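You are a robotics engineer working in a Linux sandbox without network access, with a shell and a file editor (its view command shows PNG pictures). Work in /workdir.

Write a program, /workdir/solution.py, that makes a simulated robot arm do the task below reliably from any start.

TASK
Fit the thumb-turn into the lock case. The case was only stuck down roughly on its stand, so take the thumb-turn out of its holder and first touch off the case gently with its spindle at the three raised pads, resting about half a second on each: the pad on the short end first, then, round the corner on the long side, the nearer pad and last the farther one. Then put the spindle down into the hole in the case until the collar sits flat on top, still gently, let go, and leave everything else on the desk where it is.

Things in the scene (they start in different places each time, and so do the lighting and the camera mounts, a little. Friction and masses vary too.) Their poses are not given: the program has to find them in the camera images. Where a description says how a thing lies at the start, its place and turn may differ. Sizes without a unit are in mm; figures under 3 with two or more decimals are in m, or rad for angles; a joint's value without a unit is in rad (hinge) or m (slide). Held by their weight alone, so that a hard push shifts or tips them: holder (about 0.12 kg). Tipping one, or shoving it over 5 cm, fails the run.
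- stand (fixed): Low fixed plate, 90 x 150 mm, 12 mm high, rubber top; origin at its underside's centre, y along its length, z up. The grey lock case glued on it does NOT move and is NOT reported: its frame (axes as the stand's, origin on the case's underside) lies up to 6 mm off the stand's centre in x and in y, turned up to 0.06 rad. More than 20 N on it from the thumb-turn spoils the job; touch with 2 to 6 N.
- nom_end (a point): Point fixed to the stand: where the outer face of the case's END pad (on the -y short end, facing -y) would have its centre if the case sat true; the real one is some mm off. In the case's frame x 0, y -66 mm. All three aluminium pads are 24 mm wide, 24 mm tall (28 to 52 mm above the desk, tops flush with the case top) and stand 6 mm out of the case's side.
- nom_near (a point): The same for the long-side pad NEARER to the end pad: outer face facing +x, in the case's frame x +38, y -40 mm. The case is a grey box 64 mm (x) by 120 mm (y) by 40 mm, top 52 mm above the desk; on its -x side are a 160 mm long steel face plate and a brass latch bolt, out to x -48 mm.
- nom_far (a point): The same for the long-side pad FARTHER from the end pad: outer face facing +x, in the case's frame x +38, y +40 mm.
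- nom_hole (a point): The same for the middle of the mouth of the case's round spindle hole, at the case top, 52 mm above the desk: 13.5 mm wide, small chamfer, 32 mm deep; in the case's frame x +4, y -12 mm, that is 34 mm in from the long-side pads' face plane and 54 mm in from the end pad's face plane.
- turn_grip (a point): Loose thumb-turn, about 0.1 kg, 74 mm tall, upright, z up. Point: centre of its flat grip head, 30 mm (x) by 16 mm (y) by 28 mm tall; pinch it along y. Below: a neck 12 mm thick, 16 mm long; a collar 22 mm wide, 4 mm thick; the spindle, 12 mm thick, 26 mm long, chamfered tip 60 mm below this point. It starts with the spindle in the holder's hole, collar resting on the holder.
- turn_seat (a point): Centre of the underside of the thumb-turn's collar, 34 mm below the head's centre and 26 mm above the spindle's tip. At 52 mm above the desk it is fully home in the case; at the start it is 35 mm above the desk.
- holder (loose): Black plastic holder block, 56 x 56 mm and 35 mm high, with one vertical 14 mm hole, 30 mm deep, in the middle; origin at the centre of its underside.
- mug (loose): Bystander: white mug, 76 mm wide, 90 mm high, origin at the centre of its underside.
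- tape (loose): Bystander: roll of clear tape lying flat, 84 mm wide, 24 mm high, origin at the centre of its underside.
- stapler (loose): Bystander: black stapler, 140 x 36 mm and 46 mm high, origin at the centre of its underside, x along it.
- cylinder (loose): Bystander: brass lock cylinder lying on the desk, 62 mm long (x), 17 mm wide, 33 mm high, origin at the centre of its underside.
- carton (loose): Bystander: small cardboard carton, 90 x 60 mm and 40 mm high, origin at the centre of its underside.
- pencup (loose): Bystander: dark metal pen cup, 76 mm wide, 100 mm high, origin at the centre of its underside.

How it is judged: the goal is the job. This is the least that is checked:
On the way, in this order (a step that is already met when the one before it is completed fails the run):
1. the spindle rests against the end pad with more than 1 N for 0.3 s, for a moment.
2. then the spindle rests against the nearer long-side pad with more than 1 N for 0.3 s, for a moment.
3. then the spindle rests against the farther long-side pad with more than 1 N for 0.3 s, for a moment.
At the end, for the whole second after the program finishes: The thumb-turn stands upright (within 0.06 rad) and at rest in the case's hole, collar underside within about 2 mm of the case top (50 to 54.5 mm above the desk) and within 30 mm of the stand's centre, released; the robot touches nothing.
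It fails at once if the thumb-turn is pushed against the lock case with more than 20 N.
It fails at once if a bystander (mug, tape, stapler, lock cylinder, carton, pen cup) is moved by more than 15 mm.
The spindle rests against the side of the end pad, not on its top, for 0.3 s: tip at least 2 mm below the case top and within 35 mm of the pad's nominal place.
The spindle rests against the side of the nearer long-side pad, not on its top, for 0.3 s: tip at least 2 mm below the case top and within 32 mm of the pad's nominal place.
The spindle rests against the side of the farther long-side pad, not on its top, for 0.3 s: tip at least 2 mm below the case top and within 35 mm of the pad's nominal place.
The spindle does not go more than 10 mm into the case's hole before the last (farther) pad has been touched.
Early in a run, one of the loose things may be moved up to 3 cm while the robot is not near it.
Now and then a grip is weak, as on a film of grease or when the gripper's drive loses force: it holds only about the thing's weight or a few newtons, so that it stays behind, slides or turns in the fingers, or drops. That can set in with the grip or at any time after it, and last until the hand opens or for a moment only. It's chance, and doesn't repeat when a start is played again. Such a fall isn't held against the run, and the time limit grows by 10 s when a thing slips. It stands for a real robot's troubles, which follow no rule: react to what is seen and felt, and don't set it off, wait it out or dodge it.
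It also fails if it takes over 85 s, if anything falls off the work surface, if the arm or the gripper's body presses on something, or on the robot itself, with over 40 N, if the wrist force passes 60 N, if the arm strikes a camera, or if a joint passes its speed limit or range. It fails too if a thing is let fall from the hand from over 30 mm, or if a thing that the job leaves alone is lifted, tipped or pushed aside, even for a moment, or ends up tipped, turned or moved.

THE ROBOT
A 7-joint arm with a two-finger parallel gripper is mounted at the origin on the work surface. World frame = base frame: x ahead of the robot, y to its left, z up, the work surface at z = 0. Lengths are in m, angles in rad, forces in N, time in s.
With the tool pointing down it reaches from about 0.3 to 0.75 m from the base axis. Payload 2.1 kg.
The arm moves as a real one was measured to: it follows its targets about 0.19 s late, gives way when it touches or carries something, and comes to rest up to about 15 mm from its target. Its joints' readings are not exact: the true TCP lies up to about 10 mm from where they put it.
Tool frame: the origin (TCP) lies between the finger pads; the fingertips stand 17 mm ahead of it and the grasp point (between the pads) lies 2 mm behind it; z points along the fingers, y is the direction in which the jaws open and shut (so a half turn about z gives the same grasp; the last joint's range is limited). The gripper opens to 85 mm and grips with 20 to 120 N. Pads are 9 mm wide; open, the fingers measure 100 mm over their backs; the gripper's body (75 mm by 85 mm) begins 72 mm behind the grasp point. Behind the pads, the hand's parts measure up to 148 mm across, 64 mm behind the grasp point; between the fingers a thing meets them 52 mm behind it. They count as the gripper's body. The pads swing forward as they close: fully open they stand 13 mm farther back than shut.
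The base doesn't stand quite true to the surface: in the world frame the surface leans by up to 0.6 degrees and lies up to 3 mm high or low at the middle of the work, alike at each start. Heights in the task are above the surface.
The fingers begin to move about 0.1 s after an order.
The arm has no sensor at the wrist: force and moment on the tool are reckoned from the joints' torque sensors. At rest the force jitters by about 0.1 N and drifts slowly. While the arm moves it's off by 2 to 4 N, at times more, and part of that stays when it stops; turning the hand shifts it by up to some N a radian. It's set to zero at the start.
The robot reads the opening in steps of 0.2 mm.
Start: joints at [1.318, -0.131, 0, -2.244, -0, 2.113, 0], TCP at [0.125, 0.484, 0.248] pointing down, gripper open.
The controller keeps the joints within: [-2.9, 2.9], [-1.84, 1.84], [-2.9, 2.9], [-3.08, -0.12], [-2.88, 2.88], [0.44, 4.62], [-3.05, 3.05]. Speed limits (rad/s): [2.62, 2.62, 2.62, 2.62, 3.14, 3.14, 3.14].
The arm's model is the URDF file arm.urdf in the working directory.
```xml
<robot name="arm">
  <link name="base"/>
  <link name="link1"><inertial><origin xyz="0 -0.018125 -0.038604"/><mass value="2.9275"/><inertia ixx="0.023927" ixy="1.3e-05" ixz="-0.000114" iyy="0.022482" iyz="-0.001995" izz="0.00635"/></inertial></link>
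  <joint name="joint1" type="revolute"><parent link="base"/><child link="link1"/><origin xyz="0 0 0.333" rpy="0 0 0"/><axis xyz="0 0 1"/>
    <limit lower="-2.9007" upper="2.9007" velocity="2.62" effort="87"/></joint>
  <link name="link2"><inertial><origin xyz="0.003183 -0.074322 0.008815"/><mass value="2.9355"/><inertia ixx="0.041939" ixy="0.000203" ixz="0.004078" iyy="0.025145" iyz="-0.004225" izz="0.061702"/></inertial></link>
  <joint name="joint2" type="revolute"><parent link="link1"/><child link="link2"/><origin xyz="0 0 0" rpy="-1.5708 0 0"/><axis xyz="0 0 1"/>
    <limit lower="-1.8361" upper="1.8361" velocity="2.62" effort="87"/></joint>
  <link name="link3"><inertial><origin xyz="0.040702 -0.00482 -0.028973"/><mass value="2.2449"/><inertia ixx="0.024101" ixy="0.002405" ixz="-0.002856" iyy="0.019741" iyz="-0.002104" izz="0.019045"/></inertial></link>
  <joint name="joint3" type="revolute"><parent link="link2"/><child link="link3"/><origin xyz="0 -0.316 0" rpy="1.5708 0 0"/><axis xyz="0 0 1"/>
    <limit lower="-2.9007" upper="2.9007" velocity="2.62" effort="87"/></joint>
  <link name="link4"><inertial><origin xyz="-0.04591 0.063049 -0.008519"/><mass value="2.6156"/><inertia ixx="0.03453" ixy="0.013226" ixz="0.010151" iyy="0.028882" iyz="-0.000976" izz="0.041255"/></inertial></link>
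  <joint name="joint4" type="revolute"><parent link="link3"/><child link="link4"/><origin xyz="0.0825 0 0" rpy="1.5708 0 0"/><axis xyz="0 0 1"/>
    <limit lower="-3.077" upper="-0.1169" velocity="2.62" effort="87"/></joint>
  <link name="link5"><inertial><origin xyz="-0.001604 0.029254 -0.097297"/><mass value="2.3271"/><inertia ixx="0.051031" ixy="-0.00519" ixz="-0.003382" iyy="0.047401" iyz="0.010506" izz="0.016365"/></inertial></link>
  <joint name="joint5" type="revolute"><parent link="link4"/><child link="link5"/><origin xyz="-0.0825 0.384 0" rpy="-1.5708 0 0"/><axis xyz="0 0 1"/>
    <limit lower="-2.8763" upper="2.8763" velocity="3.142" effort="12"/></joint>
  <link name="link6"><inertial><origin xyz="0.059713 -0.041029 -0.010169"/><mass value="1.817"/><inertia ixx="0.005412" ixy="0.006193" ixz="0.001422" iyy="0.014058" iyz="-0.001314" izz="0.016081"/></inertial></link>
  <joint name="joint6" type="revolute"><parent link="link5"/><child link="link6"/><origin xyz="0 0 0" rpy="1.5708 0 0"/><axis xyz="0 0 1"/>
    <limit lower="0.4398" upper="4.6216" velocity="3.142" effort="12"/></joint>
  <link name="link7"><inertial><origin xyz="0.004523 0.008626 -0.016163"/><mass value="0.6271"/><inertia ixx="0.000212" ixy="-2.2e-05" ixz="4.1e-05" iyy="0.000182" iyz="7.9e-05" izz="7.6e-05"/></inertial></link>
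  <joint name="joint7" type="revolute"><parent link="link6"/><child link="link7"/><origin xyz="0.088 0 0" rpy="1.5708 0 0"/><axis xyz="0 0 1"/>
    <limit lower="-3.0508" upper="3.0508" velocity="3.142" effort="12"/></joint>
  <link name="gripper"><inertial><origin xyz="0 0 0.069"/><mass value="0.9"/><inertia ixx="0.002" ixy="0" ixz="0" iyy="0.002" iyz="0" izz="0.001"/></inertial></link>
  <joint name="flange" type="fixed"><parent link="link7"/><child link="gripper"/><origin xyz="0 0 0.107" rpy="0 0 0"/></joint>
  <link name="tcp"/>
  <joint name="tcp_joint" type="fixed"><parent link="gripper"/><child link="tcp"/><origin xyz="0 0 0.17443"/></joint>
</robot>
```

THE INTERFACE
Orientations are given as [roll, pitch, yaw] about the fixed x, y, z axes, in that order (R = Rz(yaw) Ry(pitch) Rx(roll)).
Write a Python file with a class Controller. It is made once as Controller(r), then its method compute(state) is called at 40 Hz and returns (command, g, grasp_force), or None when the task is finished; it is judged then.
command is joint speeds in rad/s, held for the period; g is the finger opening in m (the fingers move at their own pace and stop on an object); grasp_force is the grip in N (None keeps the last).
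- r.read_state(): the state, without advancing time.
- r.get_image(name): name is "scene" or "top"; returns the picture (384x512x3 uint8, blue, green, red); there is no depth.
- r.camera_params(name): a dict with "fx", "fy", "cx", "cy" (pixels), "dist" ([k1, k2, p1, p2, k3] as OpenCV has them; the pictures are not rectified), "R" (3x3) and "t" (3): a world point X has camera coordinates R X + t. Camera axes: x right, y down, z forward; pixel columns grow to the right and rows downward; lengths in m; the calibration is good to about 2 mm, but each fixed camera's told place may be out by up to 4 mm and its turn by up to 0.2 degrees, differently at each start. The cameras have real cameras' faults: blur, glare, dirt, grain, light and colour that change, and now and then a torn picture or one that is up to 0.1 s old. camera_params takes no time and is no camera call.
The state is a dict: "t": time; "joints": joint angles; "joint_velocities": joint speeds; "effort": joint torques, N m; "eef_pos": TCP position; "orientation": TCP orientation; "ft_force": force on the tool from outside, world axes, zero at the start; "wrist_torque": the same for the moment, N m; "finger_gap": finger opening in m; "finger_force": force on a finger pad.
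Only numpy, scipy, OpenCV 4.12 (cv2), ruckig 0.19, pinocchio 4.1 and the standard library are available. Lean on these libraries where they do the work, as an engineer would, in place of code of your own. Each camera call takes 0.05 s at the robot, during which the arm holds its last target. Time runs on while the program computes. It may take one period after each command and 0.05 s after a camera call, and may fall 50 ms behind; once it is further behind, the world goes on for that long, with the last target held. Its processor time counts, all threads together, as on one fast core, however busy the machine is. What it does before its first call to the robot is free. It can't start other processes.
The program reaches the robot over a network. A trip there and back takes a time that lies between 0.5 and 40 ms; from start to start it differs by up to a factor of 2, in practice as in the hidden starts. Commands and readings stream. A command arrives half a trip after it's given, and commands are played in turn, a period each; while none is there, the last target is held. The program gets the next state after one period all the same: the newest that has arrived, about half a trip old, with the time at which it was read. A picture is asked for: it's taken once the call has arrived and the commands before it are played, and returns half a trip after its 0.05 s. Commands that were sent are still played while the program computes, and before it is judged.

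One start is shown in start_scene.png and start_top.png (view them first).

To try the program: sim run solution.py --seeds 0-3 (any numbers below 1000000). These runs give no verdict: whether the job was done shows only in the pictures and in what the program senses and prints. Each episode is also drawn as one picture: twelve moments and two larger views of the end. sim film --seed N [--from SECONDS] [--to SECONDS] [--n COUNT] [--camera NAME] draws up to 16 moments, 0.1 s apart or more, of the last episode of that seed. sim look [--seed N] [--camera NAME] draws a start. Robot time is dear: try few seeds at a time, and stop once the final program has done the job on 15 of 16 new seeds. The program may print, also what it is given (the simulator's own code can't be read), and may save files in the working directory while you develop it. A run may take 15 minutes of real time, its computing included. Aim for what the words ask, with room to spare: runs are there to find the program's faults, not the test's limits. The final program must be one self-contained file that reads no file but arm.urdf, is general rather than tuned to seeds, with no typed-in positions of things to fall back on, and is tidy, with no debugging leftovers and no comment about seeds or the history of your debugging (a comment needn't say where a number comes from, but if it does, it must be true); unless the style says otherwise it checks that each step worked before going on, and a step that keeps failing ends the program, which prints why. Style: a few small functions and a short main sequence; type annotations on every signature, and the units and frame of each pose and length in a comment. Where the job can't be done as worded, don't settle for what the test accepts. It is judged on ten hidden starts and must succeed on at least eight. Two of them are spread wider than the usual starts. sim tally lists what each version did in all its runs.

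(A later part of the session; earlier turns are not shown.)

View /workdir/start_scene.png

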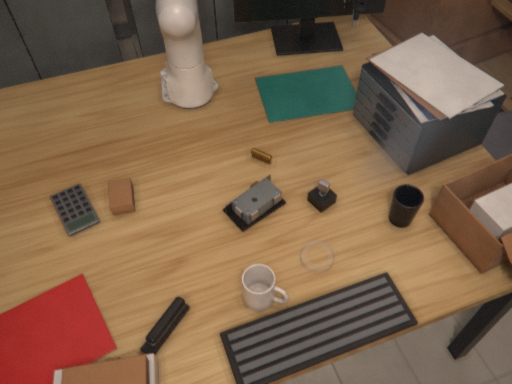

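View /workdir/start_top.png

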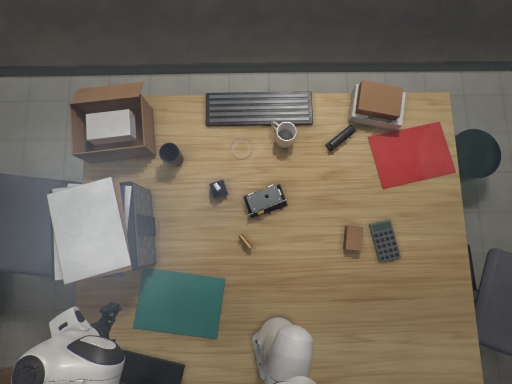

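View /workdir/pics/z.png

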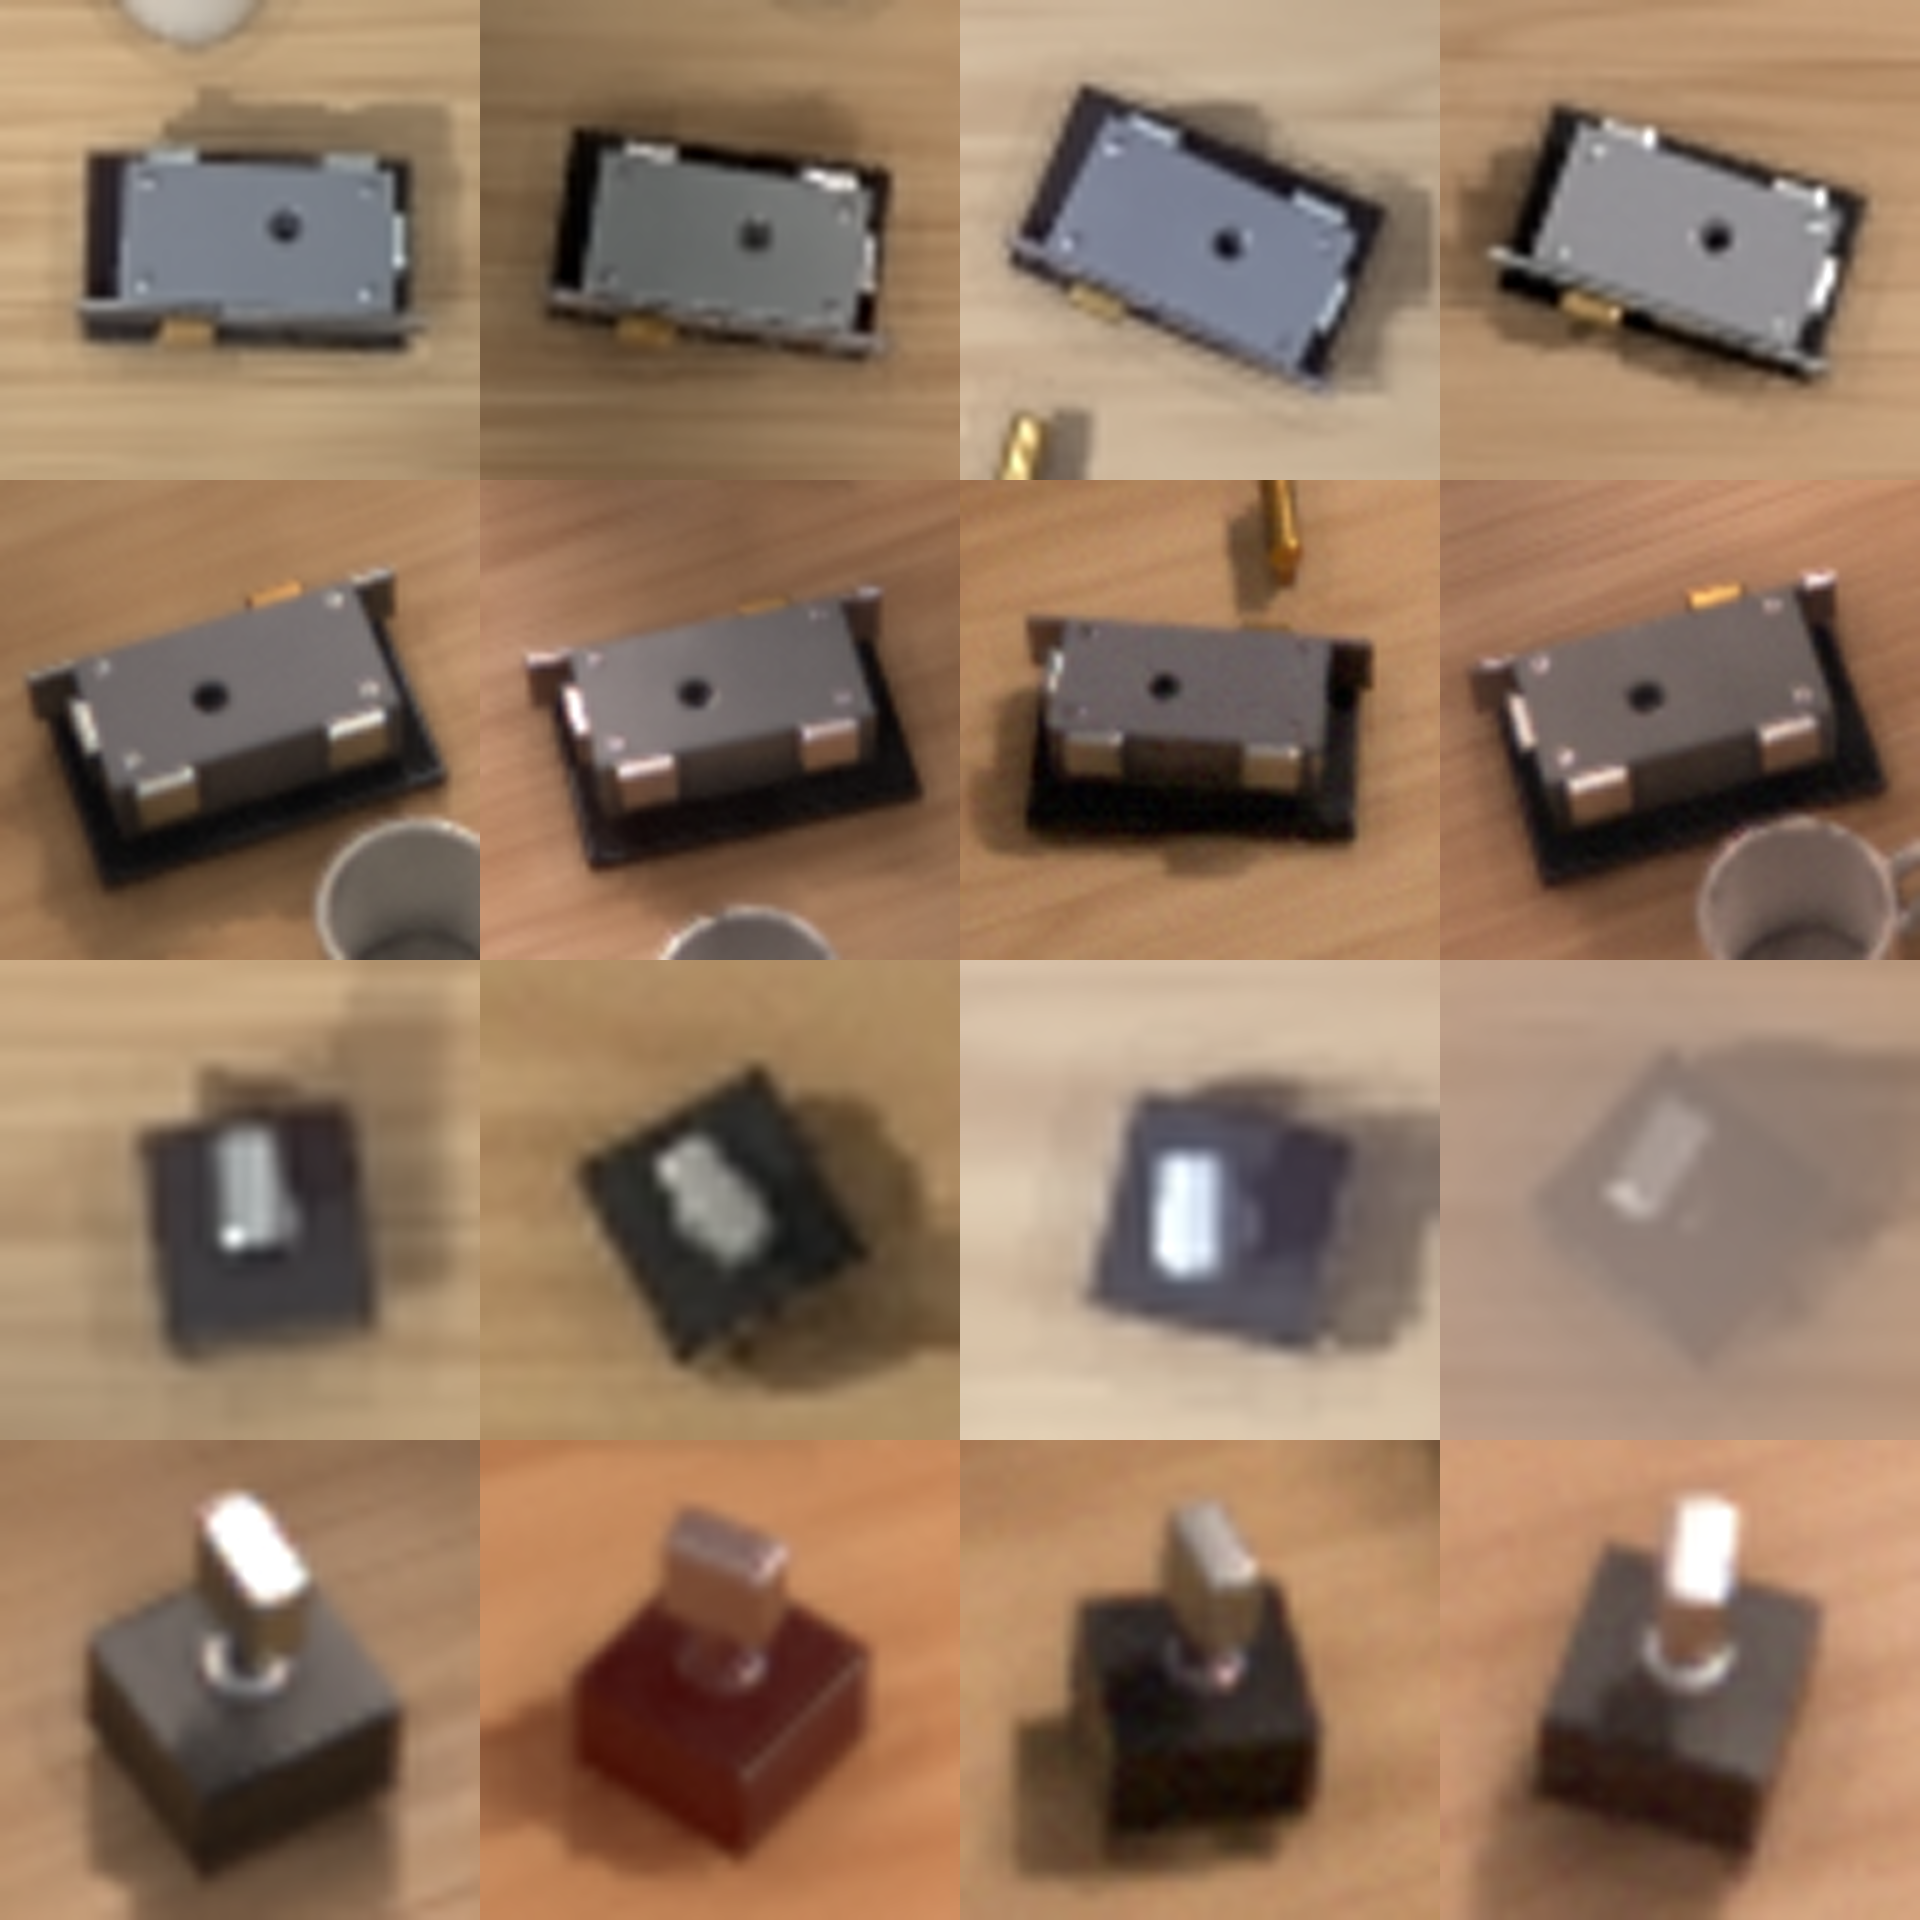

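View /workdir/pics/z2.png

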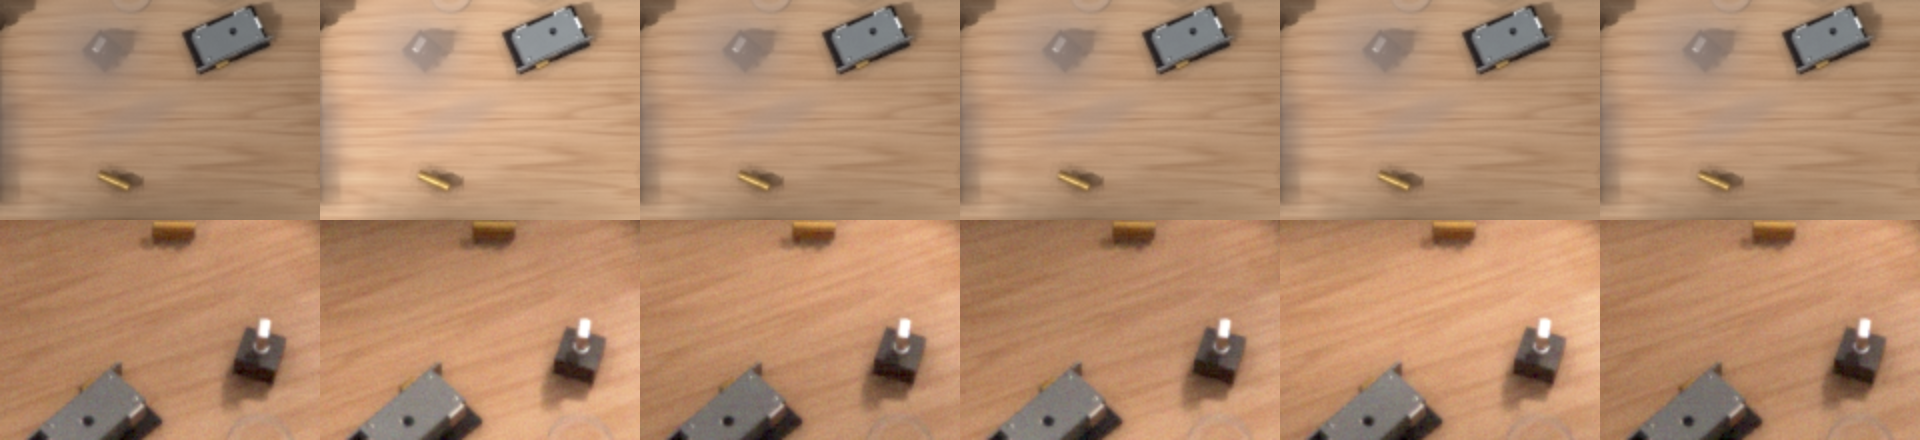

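```bash
cd /workdir; cat > vis.py <<'E'
from __future__ import annotations
from dataclasses import dataclass
from typing import Callable
import cv2, numpy as np
from scipy.optimize import least_squares
from scipy.special import expit
cv2.setNumThreads(1)
Array = np.ndarray
CASE_TOP=0.052; HOLDER_TOP=0.035
WOOD, BLACK, GREY, DARK, METAL, BRASS, SHEEN = (np.array(c, float) for c in (
    (.40,.56,.72),(.11,.11,.12),(.47,.45,.45),(.20,.22,.26),(.72,.70,.72),(.22,.5,.68),(.28,.35,.45)))

def rot_z(a):
    c,s=np.cos(a),np.sin(a)
    return np.array([[c,-s,0],[s,c,0],[0,0,1.]])

class Camera:
    def __init__(self,p):
        self.K=np.array([[p['fx'],0,p['cx']],[0,p['fy'],p['cy']],[0,0,1.]])
        self.dist=np.array(p['dist'],float); self.R=np.array(p['R']); self.t=np.array(p['t'])
        self.rvec=cv2.Rodrigues(self.R)[0]; self.centre=-self.R.T@self.t
    def project(self,X):
        return cv2.projectPoints(np.asarray(X,float).reshape(-1,3),self.rvec,self.t,self.K,self.dist)[0][:,0]

@dataclass
class Face:
    corners: Array
    normal: Array
    colour: Array

def prism(outline,z0,z1,top,side,R,p):
    n=len(outline)
    lo=np.c_[outline,np.full(n,z0)]@R.T+p; hi=np.c_[outline,np.full(n,z1)]@R.T+p
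    faces=[Face(hi,R[:,2],top)]
    if z1>z0:
      for i in range(n):
        j=(i+1)%n; e=outline[j]-outline[i]
        faces.append(Face(np.array([lo[i],lo[j],hi[j],hi[i]]),R@[e[1],-e[0],0],side))
    return faces
def rect(x0,x1,y0,y1): return np.array([[x0,y0],[x1,y0],[x1,y1],[x0,y1]])
def disc(r,x=0,y=0,n=8):
    a=np.arange(n)*2*np.pi/n
    return np.c_[x+1.05*r*np.cos(a),y+1.05*r*np.sin(a)]

def case_model(v):
    "x y yaw, stand dx dy dyaw"
    R,p=rot_z(v[2]),np.array([v[0],v[1],0])
    f=prism(rect(-.045,.045,-.075,.075),0,.012,BLACK,BLACK,rot_z(v[2]+v[5]),p+[v[3],v[4],0])
    f+=prism(rect(-.048,-.035,.018,.042),.024,.040,BRASS,BRASS,R,p)
    f+=prism(rect(-.035,-.032,-.08,.08),.018,CASE_TOP,GREY,DARK,R,p)
    f+=prism(rect(-.032,.032,-.06,.06),.012,CASE_TOP,GREY,DARK,R,p)[1:]
    for o in (rect(-.012,.012,-.066,-.06),rect(.032,.038,-.052,-.028),rect(.032,.038,.028,.052)):
        f+=prism(o,.028,CASE_TOP,METAL,SHEEN,R,p)
    f+=prism(rect(-.032,.032,-.06,.06),CASE_TOP,CASE_TOP,GREY,DARK,R,p)
    f+=prism(disc(.0072,.004,-.012),CASE_TOP,CASE_TOP,BLACK,BLACK,R,p)
    return f
def turn_model(R,p):
    "origin at head centre"
    f=prism(disc(.011),-.034,-.030,GREY,SHEEN,R,p)[:1]
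    f+=prism(disc(.006,n=6),-.030,-.014,SHEEN,SHEEN,R,p)[1:]
    return f+prism(rect(-.015,.015,-.008,.008),-.014,.014,METAL,SHEEN,R,p)
def holder_model(v):
    "x y turn yaw, holder yaw"
    f=prism(rect(-.028,.028,-.028,.028),0,HOLDER_TOP,BLACK*1.5,BLACK,rot_z(v[3]),np.array([v[0],v[1],0]))
    return f+turn_model(rot_z(v[2]),np.array([v[0],v[1],HOLDER_TOP+.034]))

def coverage(cam,faces,box,blur=0.38):
    x0,y0,x1,y1=box
    out=np.zeros((len(faces)+1,y1-y0,x1-x0),np.float32); free=out[-1]; free[:]=1
    px=cam.project(np.vstack([f.corners for f in faces]))-(x0,y0)
    ends=np.cumsum([len(f.corners) for f in faces])
    for k in reversed(range(len(faces))):
        f=faces[k]
        if f.normal@(cam.centre-f.corners[0])<=0: continue
        q=px[ends[k]-len(f.corners):ends[k]]
        a,b=np.maximum(q.min(0)-2,0).astype(int); c,d=np.minimum(q.max(0)+4,(x1-x0,y1-y0)).astype(int)
        if c<=a or d<=b: continue
        e=np.roll(q,-1,0)-q; e/=np.hypot(*e.T)[:,None]*blur+1e-9
        s=(e[:,1,None,None]*(np.arange(a,c)-q[:,0,None,None])-e[:,0,None,None]*(np.arange(b,d)[:,None]-q[:,1,None,None]))
        s=expit(s)
        h=len(q)//2
        cover=np.clip(s[:h]+s[h:]-1,0,1).prod(0)
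        cover=np.minimum(cover,free[b:d,a:c])
        out[k,b:d,a:c]=cover; free[b:d,a:c]-=cover
    return out

def window(cam,faces,margin):
    px=cam.project(np.vstack([f.corners for f in faces]))
    lo=np.clip(px.min(0)-margin,0,(504,376)).astype(int); hi=np.clip(px.max(0)+margin+1,lo+8,(512,384)).astype(int)
    return (*lo,*hi)

GRID=0.004; AREA=(0.20,0.86,-0.50,0.50)
def features(im):
    im=im.astype(np.float32)
    return np.dstack([im.mean(2),2*(im[...,2]-im[...,0])])
def plan_map(cam,xs,ys,z):
    X,Y=np.meshgrid(xs,ys,indexing='ij')
    return cam.project(np.c_[X.ravel(),Y.ravel(),np.full(X.size,z)]).reshape(*X.shape,2).astype(np.float32)
def paint(cam,faces,box):
    return np.tensordot(coverage(cam,faces,box),np.array([f.colour for f in faces]+[WOOD]),(0,0)).astype(np.float32)
def search(views,model,shapes,half,z,count):
    xs,ys=np.arange(*AREA[:2],GRID),np.arange(*AREA[2:],GRID)
    mid=np.array([xs.mean(),ys.mean()]); n=int(half/GRID); o=np.arange(-n,n+1)*GRID
    score=np.zeros((len(shapes),len(xs),len(ys)),np.float32)
    for cam,im in views:
        plan=features(cv2.remap(im,plan_map(cam,xs,ys,z),None,cv2.INTER_LINEAR,borderMode=cv2.BORDER_REPLICATE))
        plan=cv2.copyMakeBorder(plan,n,n,n,n,cv2.BORDER_REPLICATE)
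        m=plan_map(cam,mid[0]+o,mid[1]+o,z)
        lo=m.min((0,1)).astype(int)-1; hi=m.max((0,1)).astype(int)+2
        for k,s in enumerate(shapes):
            t=cv2.remap(paint(cam,model(np.r_[mid,s]),(*lo,*hi)),m-lo.astype(np.float32),None,cv2.INTER_LINEAR)
            score[k]+=cv2.matchTemplate(plan,features(t),cv2.TM_CCOEFF_NORMED)/len(views)
    best=score.max(0); out=[]
    for _ in range(count):
        i,j=np.unravel_index(best.argmax(),best.shape)
        out.append((best[i,j],np.r_[xs[i],ys[j],shapes[score[:,i,j].argmax()]]))
        cv2.circle(best,(int(j),int(i)),n,-1,-1)
    return out

def refine(cam,im,model,v0,scale,show=None):
    faces=model(v0); box=window(cam,faces,6); x0,y0,x1,y1=box
    near=cv2.dilate((coverage(cam,faces,box)[-1]<.5).astype(np.uint8),cv2.getStructuringElement(cv2.MORPH_ELLIPSE,(9,9)))>0
    y=im[y0:y1,x0:x1][near].astype(float)
    gy,gx=np.nonzero(near); ramp=np.c_[gx/gx.max()-.5,gy/gy.max()-.5]
    nominal=np.array([f.colour for f in faces]+[WOOD])
    def shade(v,w):
        C=coverage(cam,model(v),box)[:,near].T.astype(float)
        guess=C@nominal
        g=np.array([np.polyfit(guess[:,c],y[:,c],1) for c in range(3)])
        base=guess*g[:,0]+g[:,1]
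        A=np.c_[C,C[:,-1:]*ramp]; Aw=A*w[:,None]
        return base+A@np.linalg.solve(Aw.T@A+.7*np.eye(A.shape[1]),Aw.T@(y-base))
    w=np.ones(len(y)); u=np.zeros(len(v0)); spread=y.std(0).mean()
    for _ in range(2):
        res=lambda u: np.r_[((shade(v0+u*scale,w)-y)*np.sqrt(w)[:,None]).ravel()/spread,.15*u]
        sol=least_squares(lambda z:res(z-10),u+10,diff_step=.005,max_nfev=7,xtol=1e-3,ftol=3e-3,method='trf',x_scale=.2)
        u=sol.x-10
        fit=shade(v0+u*scale,w); e=np.linalg.norm(fit-y,axis=1)
        w=1/(1+(e/(3*np.median(e)))**2)
    if show is not None:
        a=im[y0:y1,x0:x1].copy(); b=a.copy(); b[near]=fit; show.append(np.hstack([a,b]))
    return v0+u*scale, 1-np.mean(e**2)/3/spread**2, 2*sol.cost, spread
E
cat > tv.py <<'E'
from vis import *
import pickle,glob,time
np.set_printoptions(precision=3,suppress=True,linewidth=200)
rows=[]
for f in sorted(glob.glob('data/g*.pkl')):
    d=pickle.load(open(f,'rb'))
    views=[(Camera(d[n+'_p']),(np.median(d[n][:3],0)/255).astype(np.float32)) for n in('scene','top')]
    t=time.process_time()
    c=search(views,case_model,[(a,0,0,0) for a in np.arange(-np.pi,np.pi,np.pi/16)],.095,.035,2)
    h=search(views,holder_model,[(a,b) for a in np.arange(4)*np.pi/4 for b in np.arange(4)*np.pi/8],.056,.04,2)
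    t1=time.process_time()
    print(f,'case',c[0][0],c[0][1][:3],c[1][0],'holder',h[0][0],h[0][1],h[1][0]); sh=[]
    for cam,im in views:
        a=refine(cam,im,case_model,c[0][1],np.array([.005,.005,.1,.004,.004,.04]),sh)
        b=refine(cam,im,holder_model,h[0][1],np.array([.005,.005,.5,.3]),sh)
        print('   ',a[0][:2]*1000,a[0][2],np.array(a[1:]),'|',b[0][:2]*1000,b[0][2:],np.array(b[1:]))
    print('  t',t1-t,time.process_time()-t1)
    rows.append(np.hstack([cv2.resize(s,(w,120),interpolation=cv2.INTER_CUBIC) for s,w in zip(sh,(300,180,300,180))]))
cv2.imwrite('pics/fit.png',np.clip(np.hstack([np.vstack(rows[:8]),np.vstack(rows[8:16])])*255,0,255).astype(np.uint8))
E
OMP_NUM_THREADS=1 python tv.py
```

View /workdir/pics/fit.png

```text
data/g000.pkl case 0.8753482 [ 0.632 -0.068  0.393] 0.87170315 holder 0.7473017 [0.612 0.164 1.571 0.785] 0.5929866
    [625.793 -68.489] 0.4163540648095184 [  0.879 437.865   0.168] | [603.704 171.829] [2.568 0.843] [  0.878 254.759   0.192]
    [634.718 -68.466] 0.42326349094222254 [  0.893 156.892   0.134] | [612.883 169.159] [2.569 0.869] [  0.638 283.252   0.046]
  t 1.093527409 1.004986009
data/g001.pkl case 0.8778691 [ 0.612 -0.06   0.   ] 0.859859 holder 0.8195367 [0.588 0.12  0.785 0.   ] 0.57968444
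    [614.438 -61.487] -0.06465189658776804 [  0.938 257.221   0.173] | [588.806 118.568] [0.07  0.064] [  0.89  223.363   0.191]
    [608.513 -55.158] -0.06113071776725594 [  0.875 228.006   0.127] | [584.276 124.583] [0.139 0.126] [  0.846 115.819   0.144]
  t 0.9528963580000003 0.7057845619999998
data/g002.pkl case 0.9199999 [ 0.492 -0.116  0.196] 0.8728617 holder 0.7587404 [0.492 0.176 1.571 1.178] 0.5907381
    [ 492.438 -114.828] 0.16161944046848936 [  0.918 305.374   0.141] | [491.716 177.001] [2.209 1.324] [  0.865 169.172   0.152]
    [ 491.658 -117.083] 0.15313964933375496 [  0.907 153.012   0.129] | [491.435 177.066] [2.9   1.319] [  0.865 106.394   0.156]
  t 1.1241526400000001 0.6020798859999994
data/g003.pkl case 0.8766103 [ 0.344 -0.412  1.767] 0.8747047 holder 0.8495945 [0.628 0.288 1.571 0.   ] 0.59732807
    [ 354.699 -409.708] 1.7718124438016907 [  0.783 962.705   0.112] | [627.388 291.103] [ 1.509 -0.09 ] [  0.919 108.058   0.123]
    [ 342.057 -409.788] 1.789469691969272 [  0.8   674.568   0.122] | [628.09  288.014] [ 1.641 -0.086] [ 0.691 72.128  0.115]
  t 0.8695597509999997 0.7168317380000007
data/g004.pkl case 0.89596844 [ 0.46   0.008 -0.393] 0.87189084 holder 0.7799388 [0.412 0.24  2.356 1.178] 0.5825288
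    [454.665   9.923] -0.45577435441139225 [  0.908 379.081   0.167] | [408.859 240.282] [2.504 1.314] [  0.867 179.917   0.191]
    [454.104  12.63 ] -0.4598112361769179 [  0.877 213.296   0.149] | [409.409 244.066] [3.119 1.367] [  0.844 150.499   0.185]
  t 1.0503521989999989 0.7236755540000015
data/g005.pkl case 0.9285611 [ 0.556 -0.104 -0.589] 0.86254174 holder 0.8172858 [0.456 0.132 2.356 0.393] 0.59339476
    [ 552.431 -102.541] -0.641334355989789 [  0.916 318.226   0.155] | [452.384 137.397] [2.616 0.573] [  0.852 248.76    0.147]
    [ 557.429 -105.904] -0.6391501630325201 [  0.907 197.089   0.128] | [456.203 135.575] [3.753 0.53 ] [  0.854 134.135   0.145]
  t 0.8928814959999993 0.6503533720000014
data/g006.pkl case 0.8837303 [ 0.348 -0.412 -1.374] 0.8624846 holder 0.7251137 [0.568 0.372 1.571 0.393] 0.6114912
    [ 361.404 -408.632] -1.3474552082068771 [  0.845 803.892   0.123] | [573.335 378.727] [1.195 0.259] [ 0.936 90.276  0.137]
    [ 343.112 -415.54 ] -1.3861964842524916 [  0.765 656.164   0.125] | [568.09  377.192] [3.137 0.274] [ 0.904 99.637  0.125]
  t 0.9743584629999997 0.8809654150000004
data/g007.pkl case 0.9309535 [ 0.412 -0.1    0.   ] 0.85613674 holder 0.7457081 [0.6   0.268 1.571 0.   ] 0.60446537
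    [ 413.916 -100.237] -0.03857712335153014 [  0.903 317.121   0.094] | [602.532 271.536] [ 2.054 -0.141] [  0.772 403.608   0.115]
    [ 416.157 -104.187] -0.03638627746658934 [  0.909 174.269   0.151] | [602.498 270.726] [ 2.904 -0.221] [  0.836 147.236   0.174]
  t 1.173363171 0.701405960999999
data/g008.pkl case 0.8769182 [0.536 0.032 0.393] 0.8319719 holder 0.87446284 [0.464 0.188 2.356 1.178] 0.59701365
    [539.883  32.022] 0.4402098427416554 [  0.932 182.31    0.195] | [468.714 186.834] [2.698 1.261] [  0.925 107.27    0.193]
    [532.935  32.188] 0.4320910098442818 [  0.834 243.111   0.119] | [461.994 187.71 ] [2.738 1.242] [ 0.89  93.676  0.118]
  t 1.174140134 0.7911575139999982
data/g009.pkl case 0.87630296 [ 0.348 -0.408 -1.374] 0.8713931 holder 0.82972974 [0.492 0.18  1.571 0.785] 0.57807803
    [ 360.094 -405.801] -1.3691161305949593 [   0.626 2040.601    0.099] | [486.565 186.185] [1.39  0.848] [  0.8   298.614   0.188]
    [ 354.084 -406.831] -1.3762024139183067 [   0.413 1939.616    0.12 ] | [491.774 184.361] [2.614 0.845] [  0.803 181.666   0.204]
  t 0.891471611 0.7261326330000024
data/g010.pkl case 0.8758962 [ 0.344 -0.408 -1.374] 0.87159497 holder 0.7197862 [0.532 0.252 1.571 0.   ] 0.5838898
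    [ 359.4   -405.632] -1.3644809046557929 [   0.752 1200.38     0.067] | [532.104 258.498] [ 0.219 -0.123] [  0.847 208.4     0.205]
    [ 339.403 -411.873] -1.3657210611946815 [   0.643 1042.81     0.079] | [531.703 254.17 ] [ 1.526 -0.057] [  0.687 191.997   0.157]
  t 0.9208602150000011 0.8363068359999986
data/g011.pkl case 0.8877653 [ 0.608 -0.012  0.393] 0.81510866 holder 0.87378967 [0.408 0.236 2.356 1.178] 0.6086422
    [607.361 -15.152] 0.38779789131030284 [  0.884 320.706   0.157] | [407.805 236.314] [2.492 1.069] [  0.936 107.991   0.106]
    [605.172 -13.221] 0.3964547982160644 [  0.836 277.848   0.165] | [406.376 238.619] [2.477 1.062] [ 0.921 69.125  0.158]
  t 1.1081878540000005 0.8356010120000015
data/g012.pkl case 0.87335455 [ 0.344 -0.408 -1.374] 0.86823356 holder 0.7706123 [0.592 0.328 0.785 0.393] 0.60482115
    [ 361.395 -400.954] -1.352943883288342 [  0.796 991.672   0.112] | [598.527 325.007] [0.065 0.137] [  0.924 103.65    0.137]
    [ 349.91  -408.442] -1.316756102480611 [  0.658 933.154   0.115] | [593.126 328.086] [0.092 0.108] [ 0.885 99.148  0.169]
  t 1.1422374800000021 0.8514731019999999
data/g013.pkl case 0.9191121 [ 0.536 -0.056 -0.393] 0.8900908 holder 0.6925076 [0.628 0.34  1.571 0.393] 0.59181845
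    [536.144 -52.037] -0.3677108665203706 [  0.943 210.152   0.179] | [630.303 345.431] [0.346 0.351] [  0.847 288.921   0.187]
    [537.802 -50.726] -0.35698999984997604 [  0.884 220.268   0.112] | [631.011 348.489] [0.341 0.343] [  0.791 170.029   0.147]
  t 1.1633111280000001 0.8050776070000012
data/g014.pkl case 0.8933805 [ 0.568 -0.128  0.393] 0.8732533 holder 0.9042649 [0.44  0.188 2.356 1.178] 0.58669025
    [ 570.994 -135.127] 0.40032442856635664 [  0.952 244.888   0.161] | [439.448 188.649] [2.427 1.197] [  0.881 135.043   0.149]
    [ 569.821 -136.405] 0.39708436416002346 [  0.866 274.133   0.145] | [438.551 188.314] [2.438 1.212] [  0.84  100.225   0.133]
  t 1.1784310299999987 0.8159289340000022
data/g015.pkl case 0.92522776 [ 0.54  -0.02  -0.196] 0.8749713 holder 0.8350327 [0.616 0.256 0.785 0.393] 0.58698213
    [541.615 -22.321] -0.18443413693328345 [  0.935 242.577   0.111] | [622.59  257.945] [0.499 0.412] [ 0.811 82.251  0.129]
    [539.715 -21.231] -0.1883354152234565 [  0.881 208.16    0.157] | [620.057 259.417] [0.656 0.371] [  0.873 122.199   0.154]
  t 1.1494577230000012 0.7378926809999982
```

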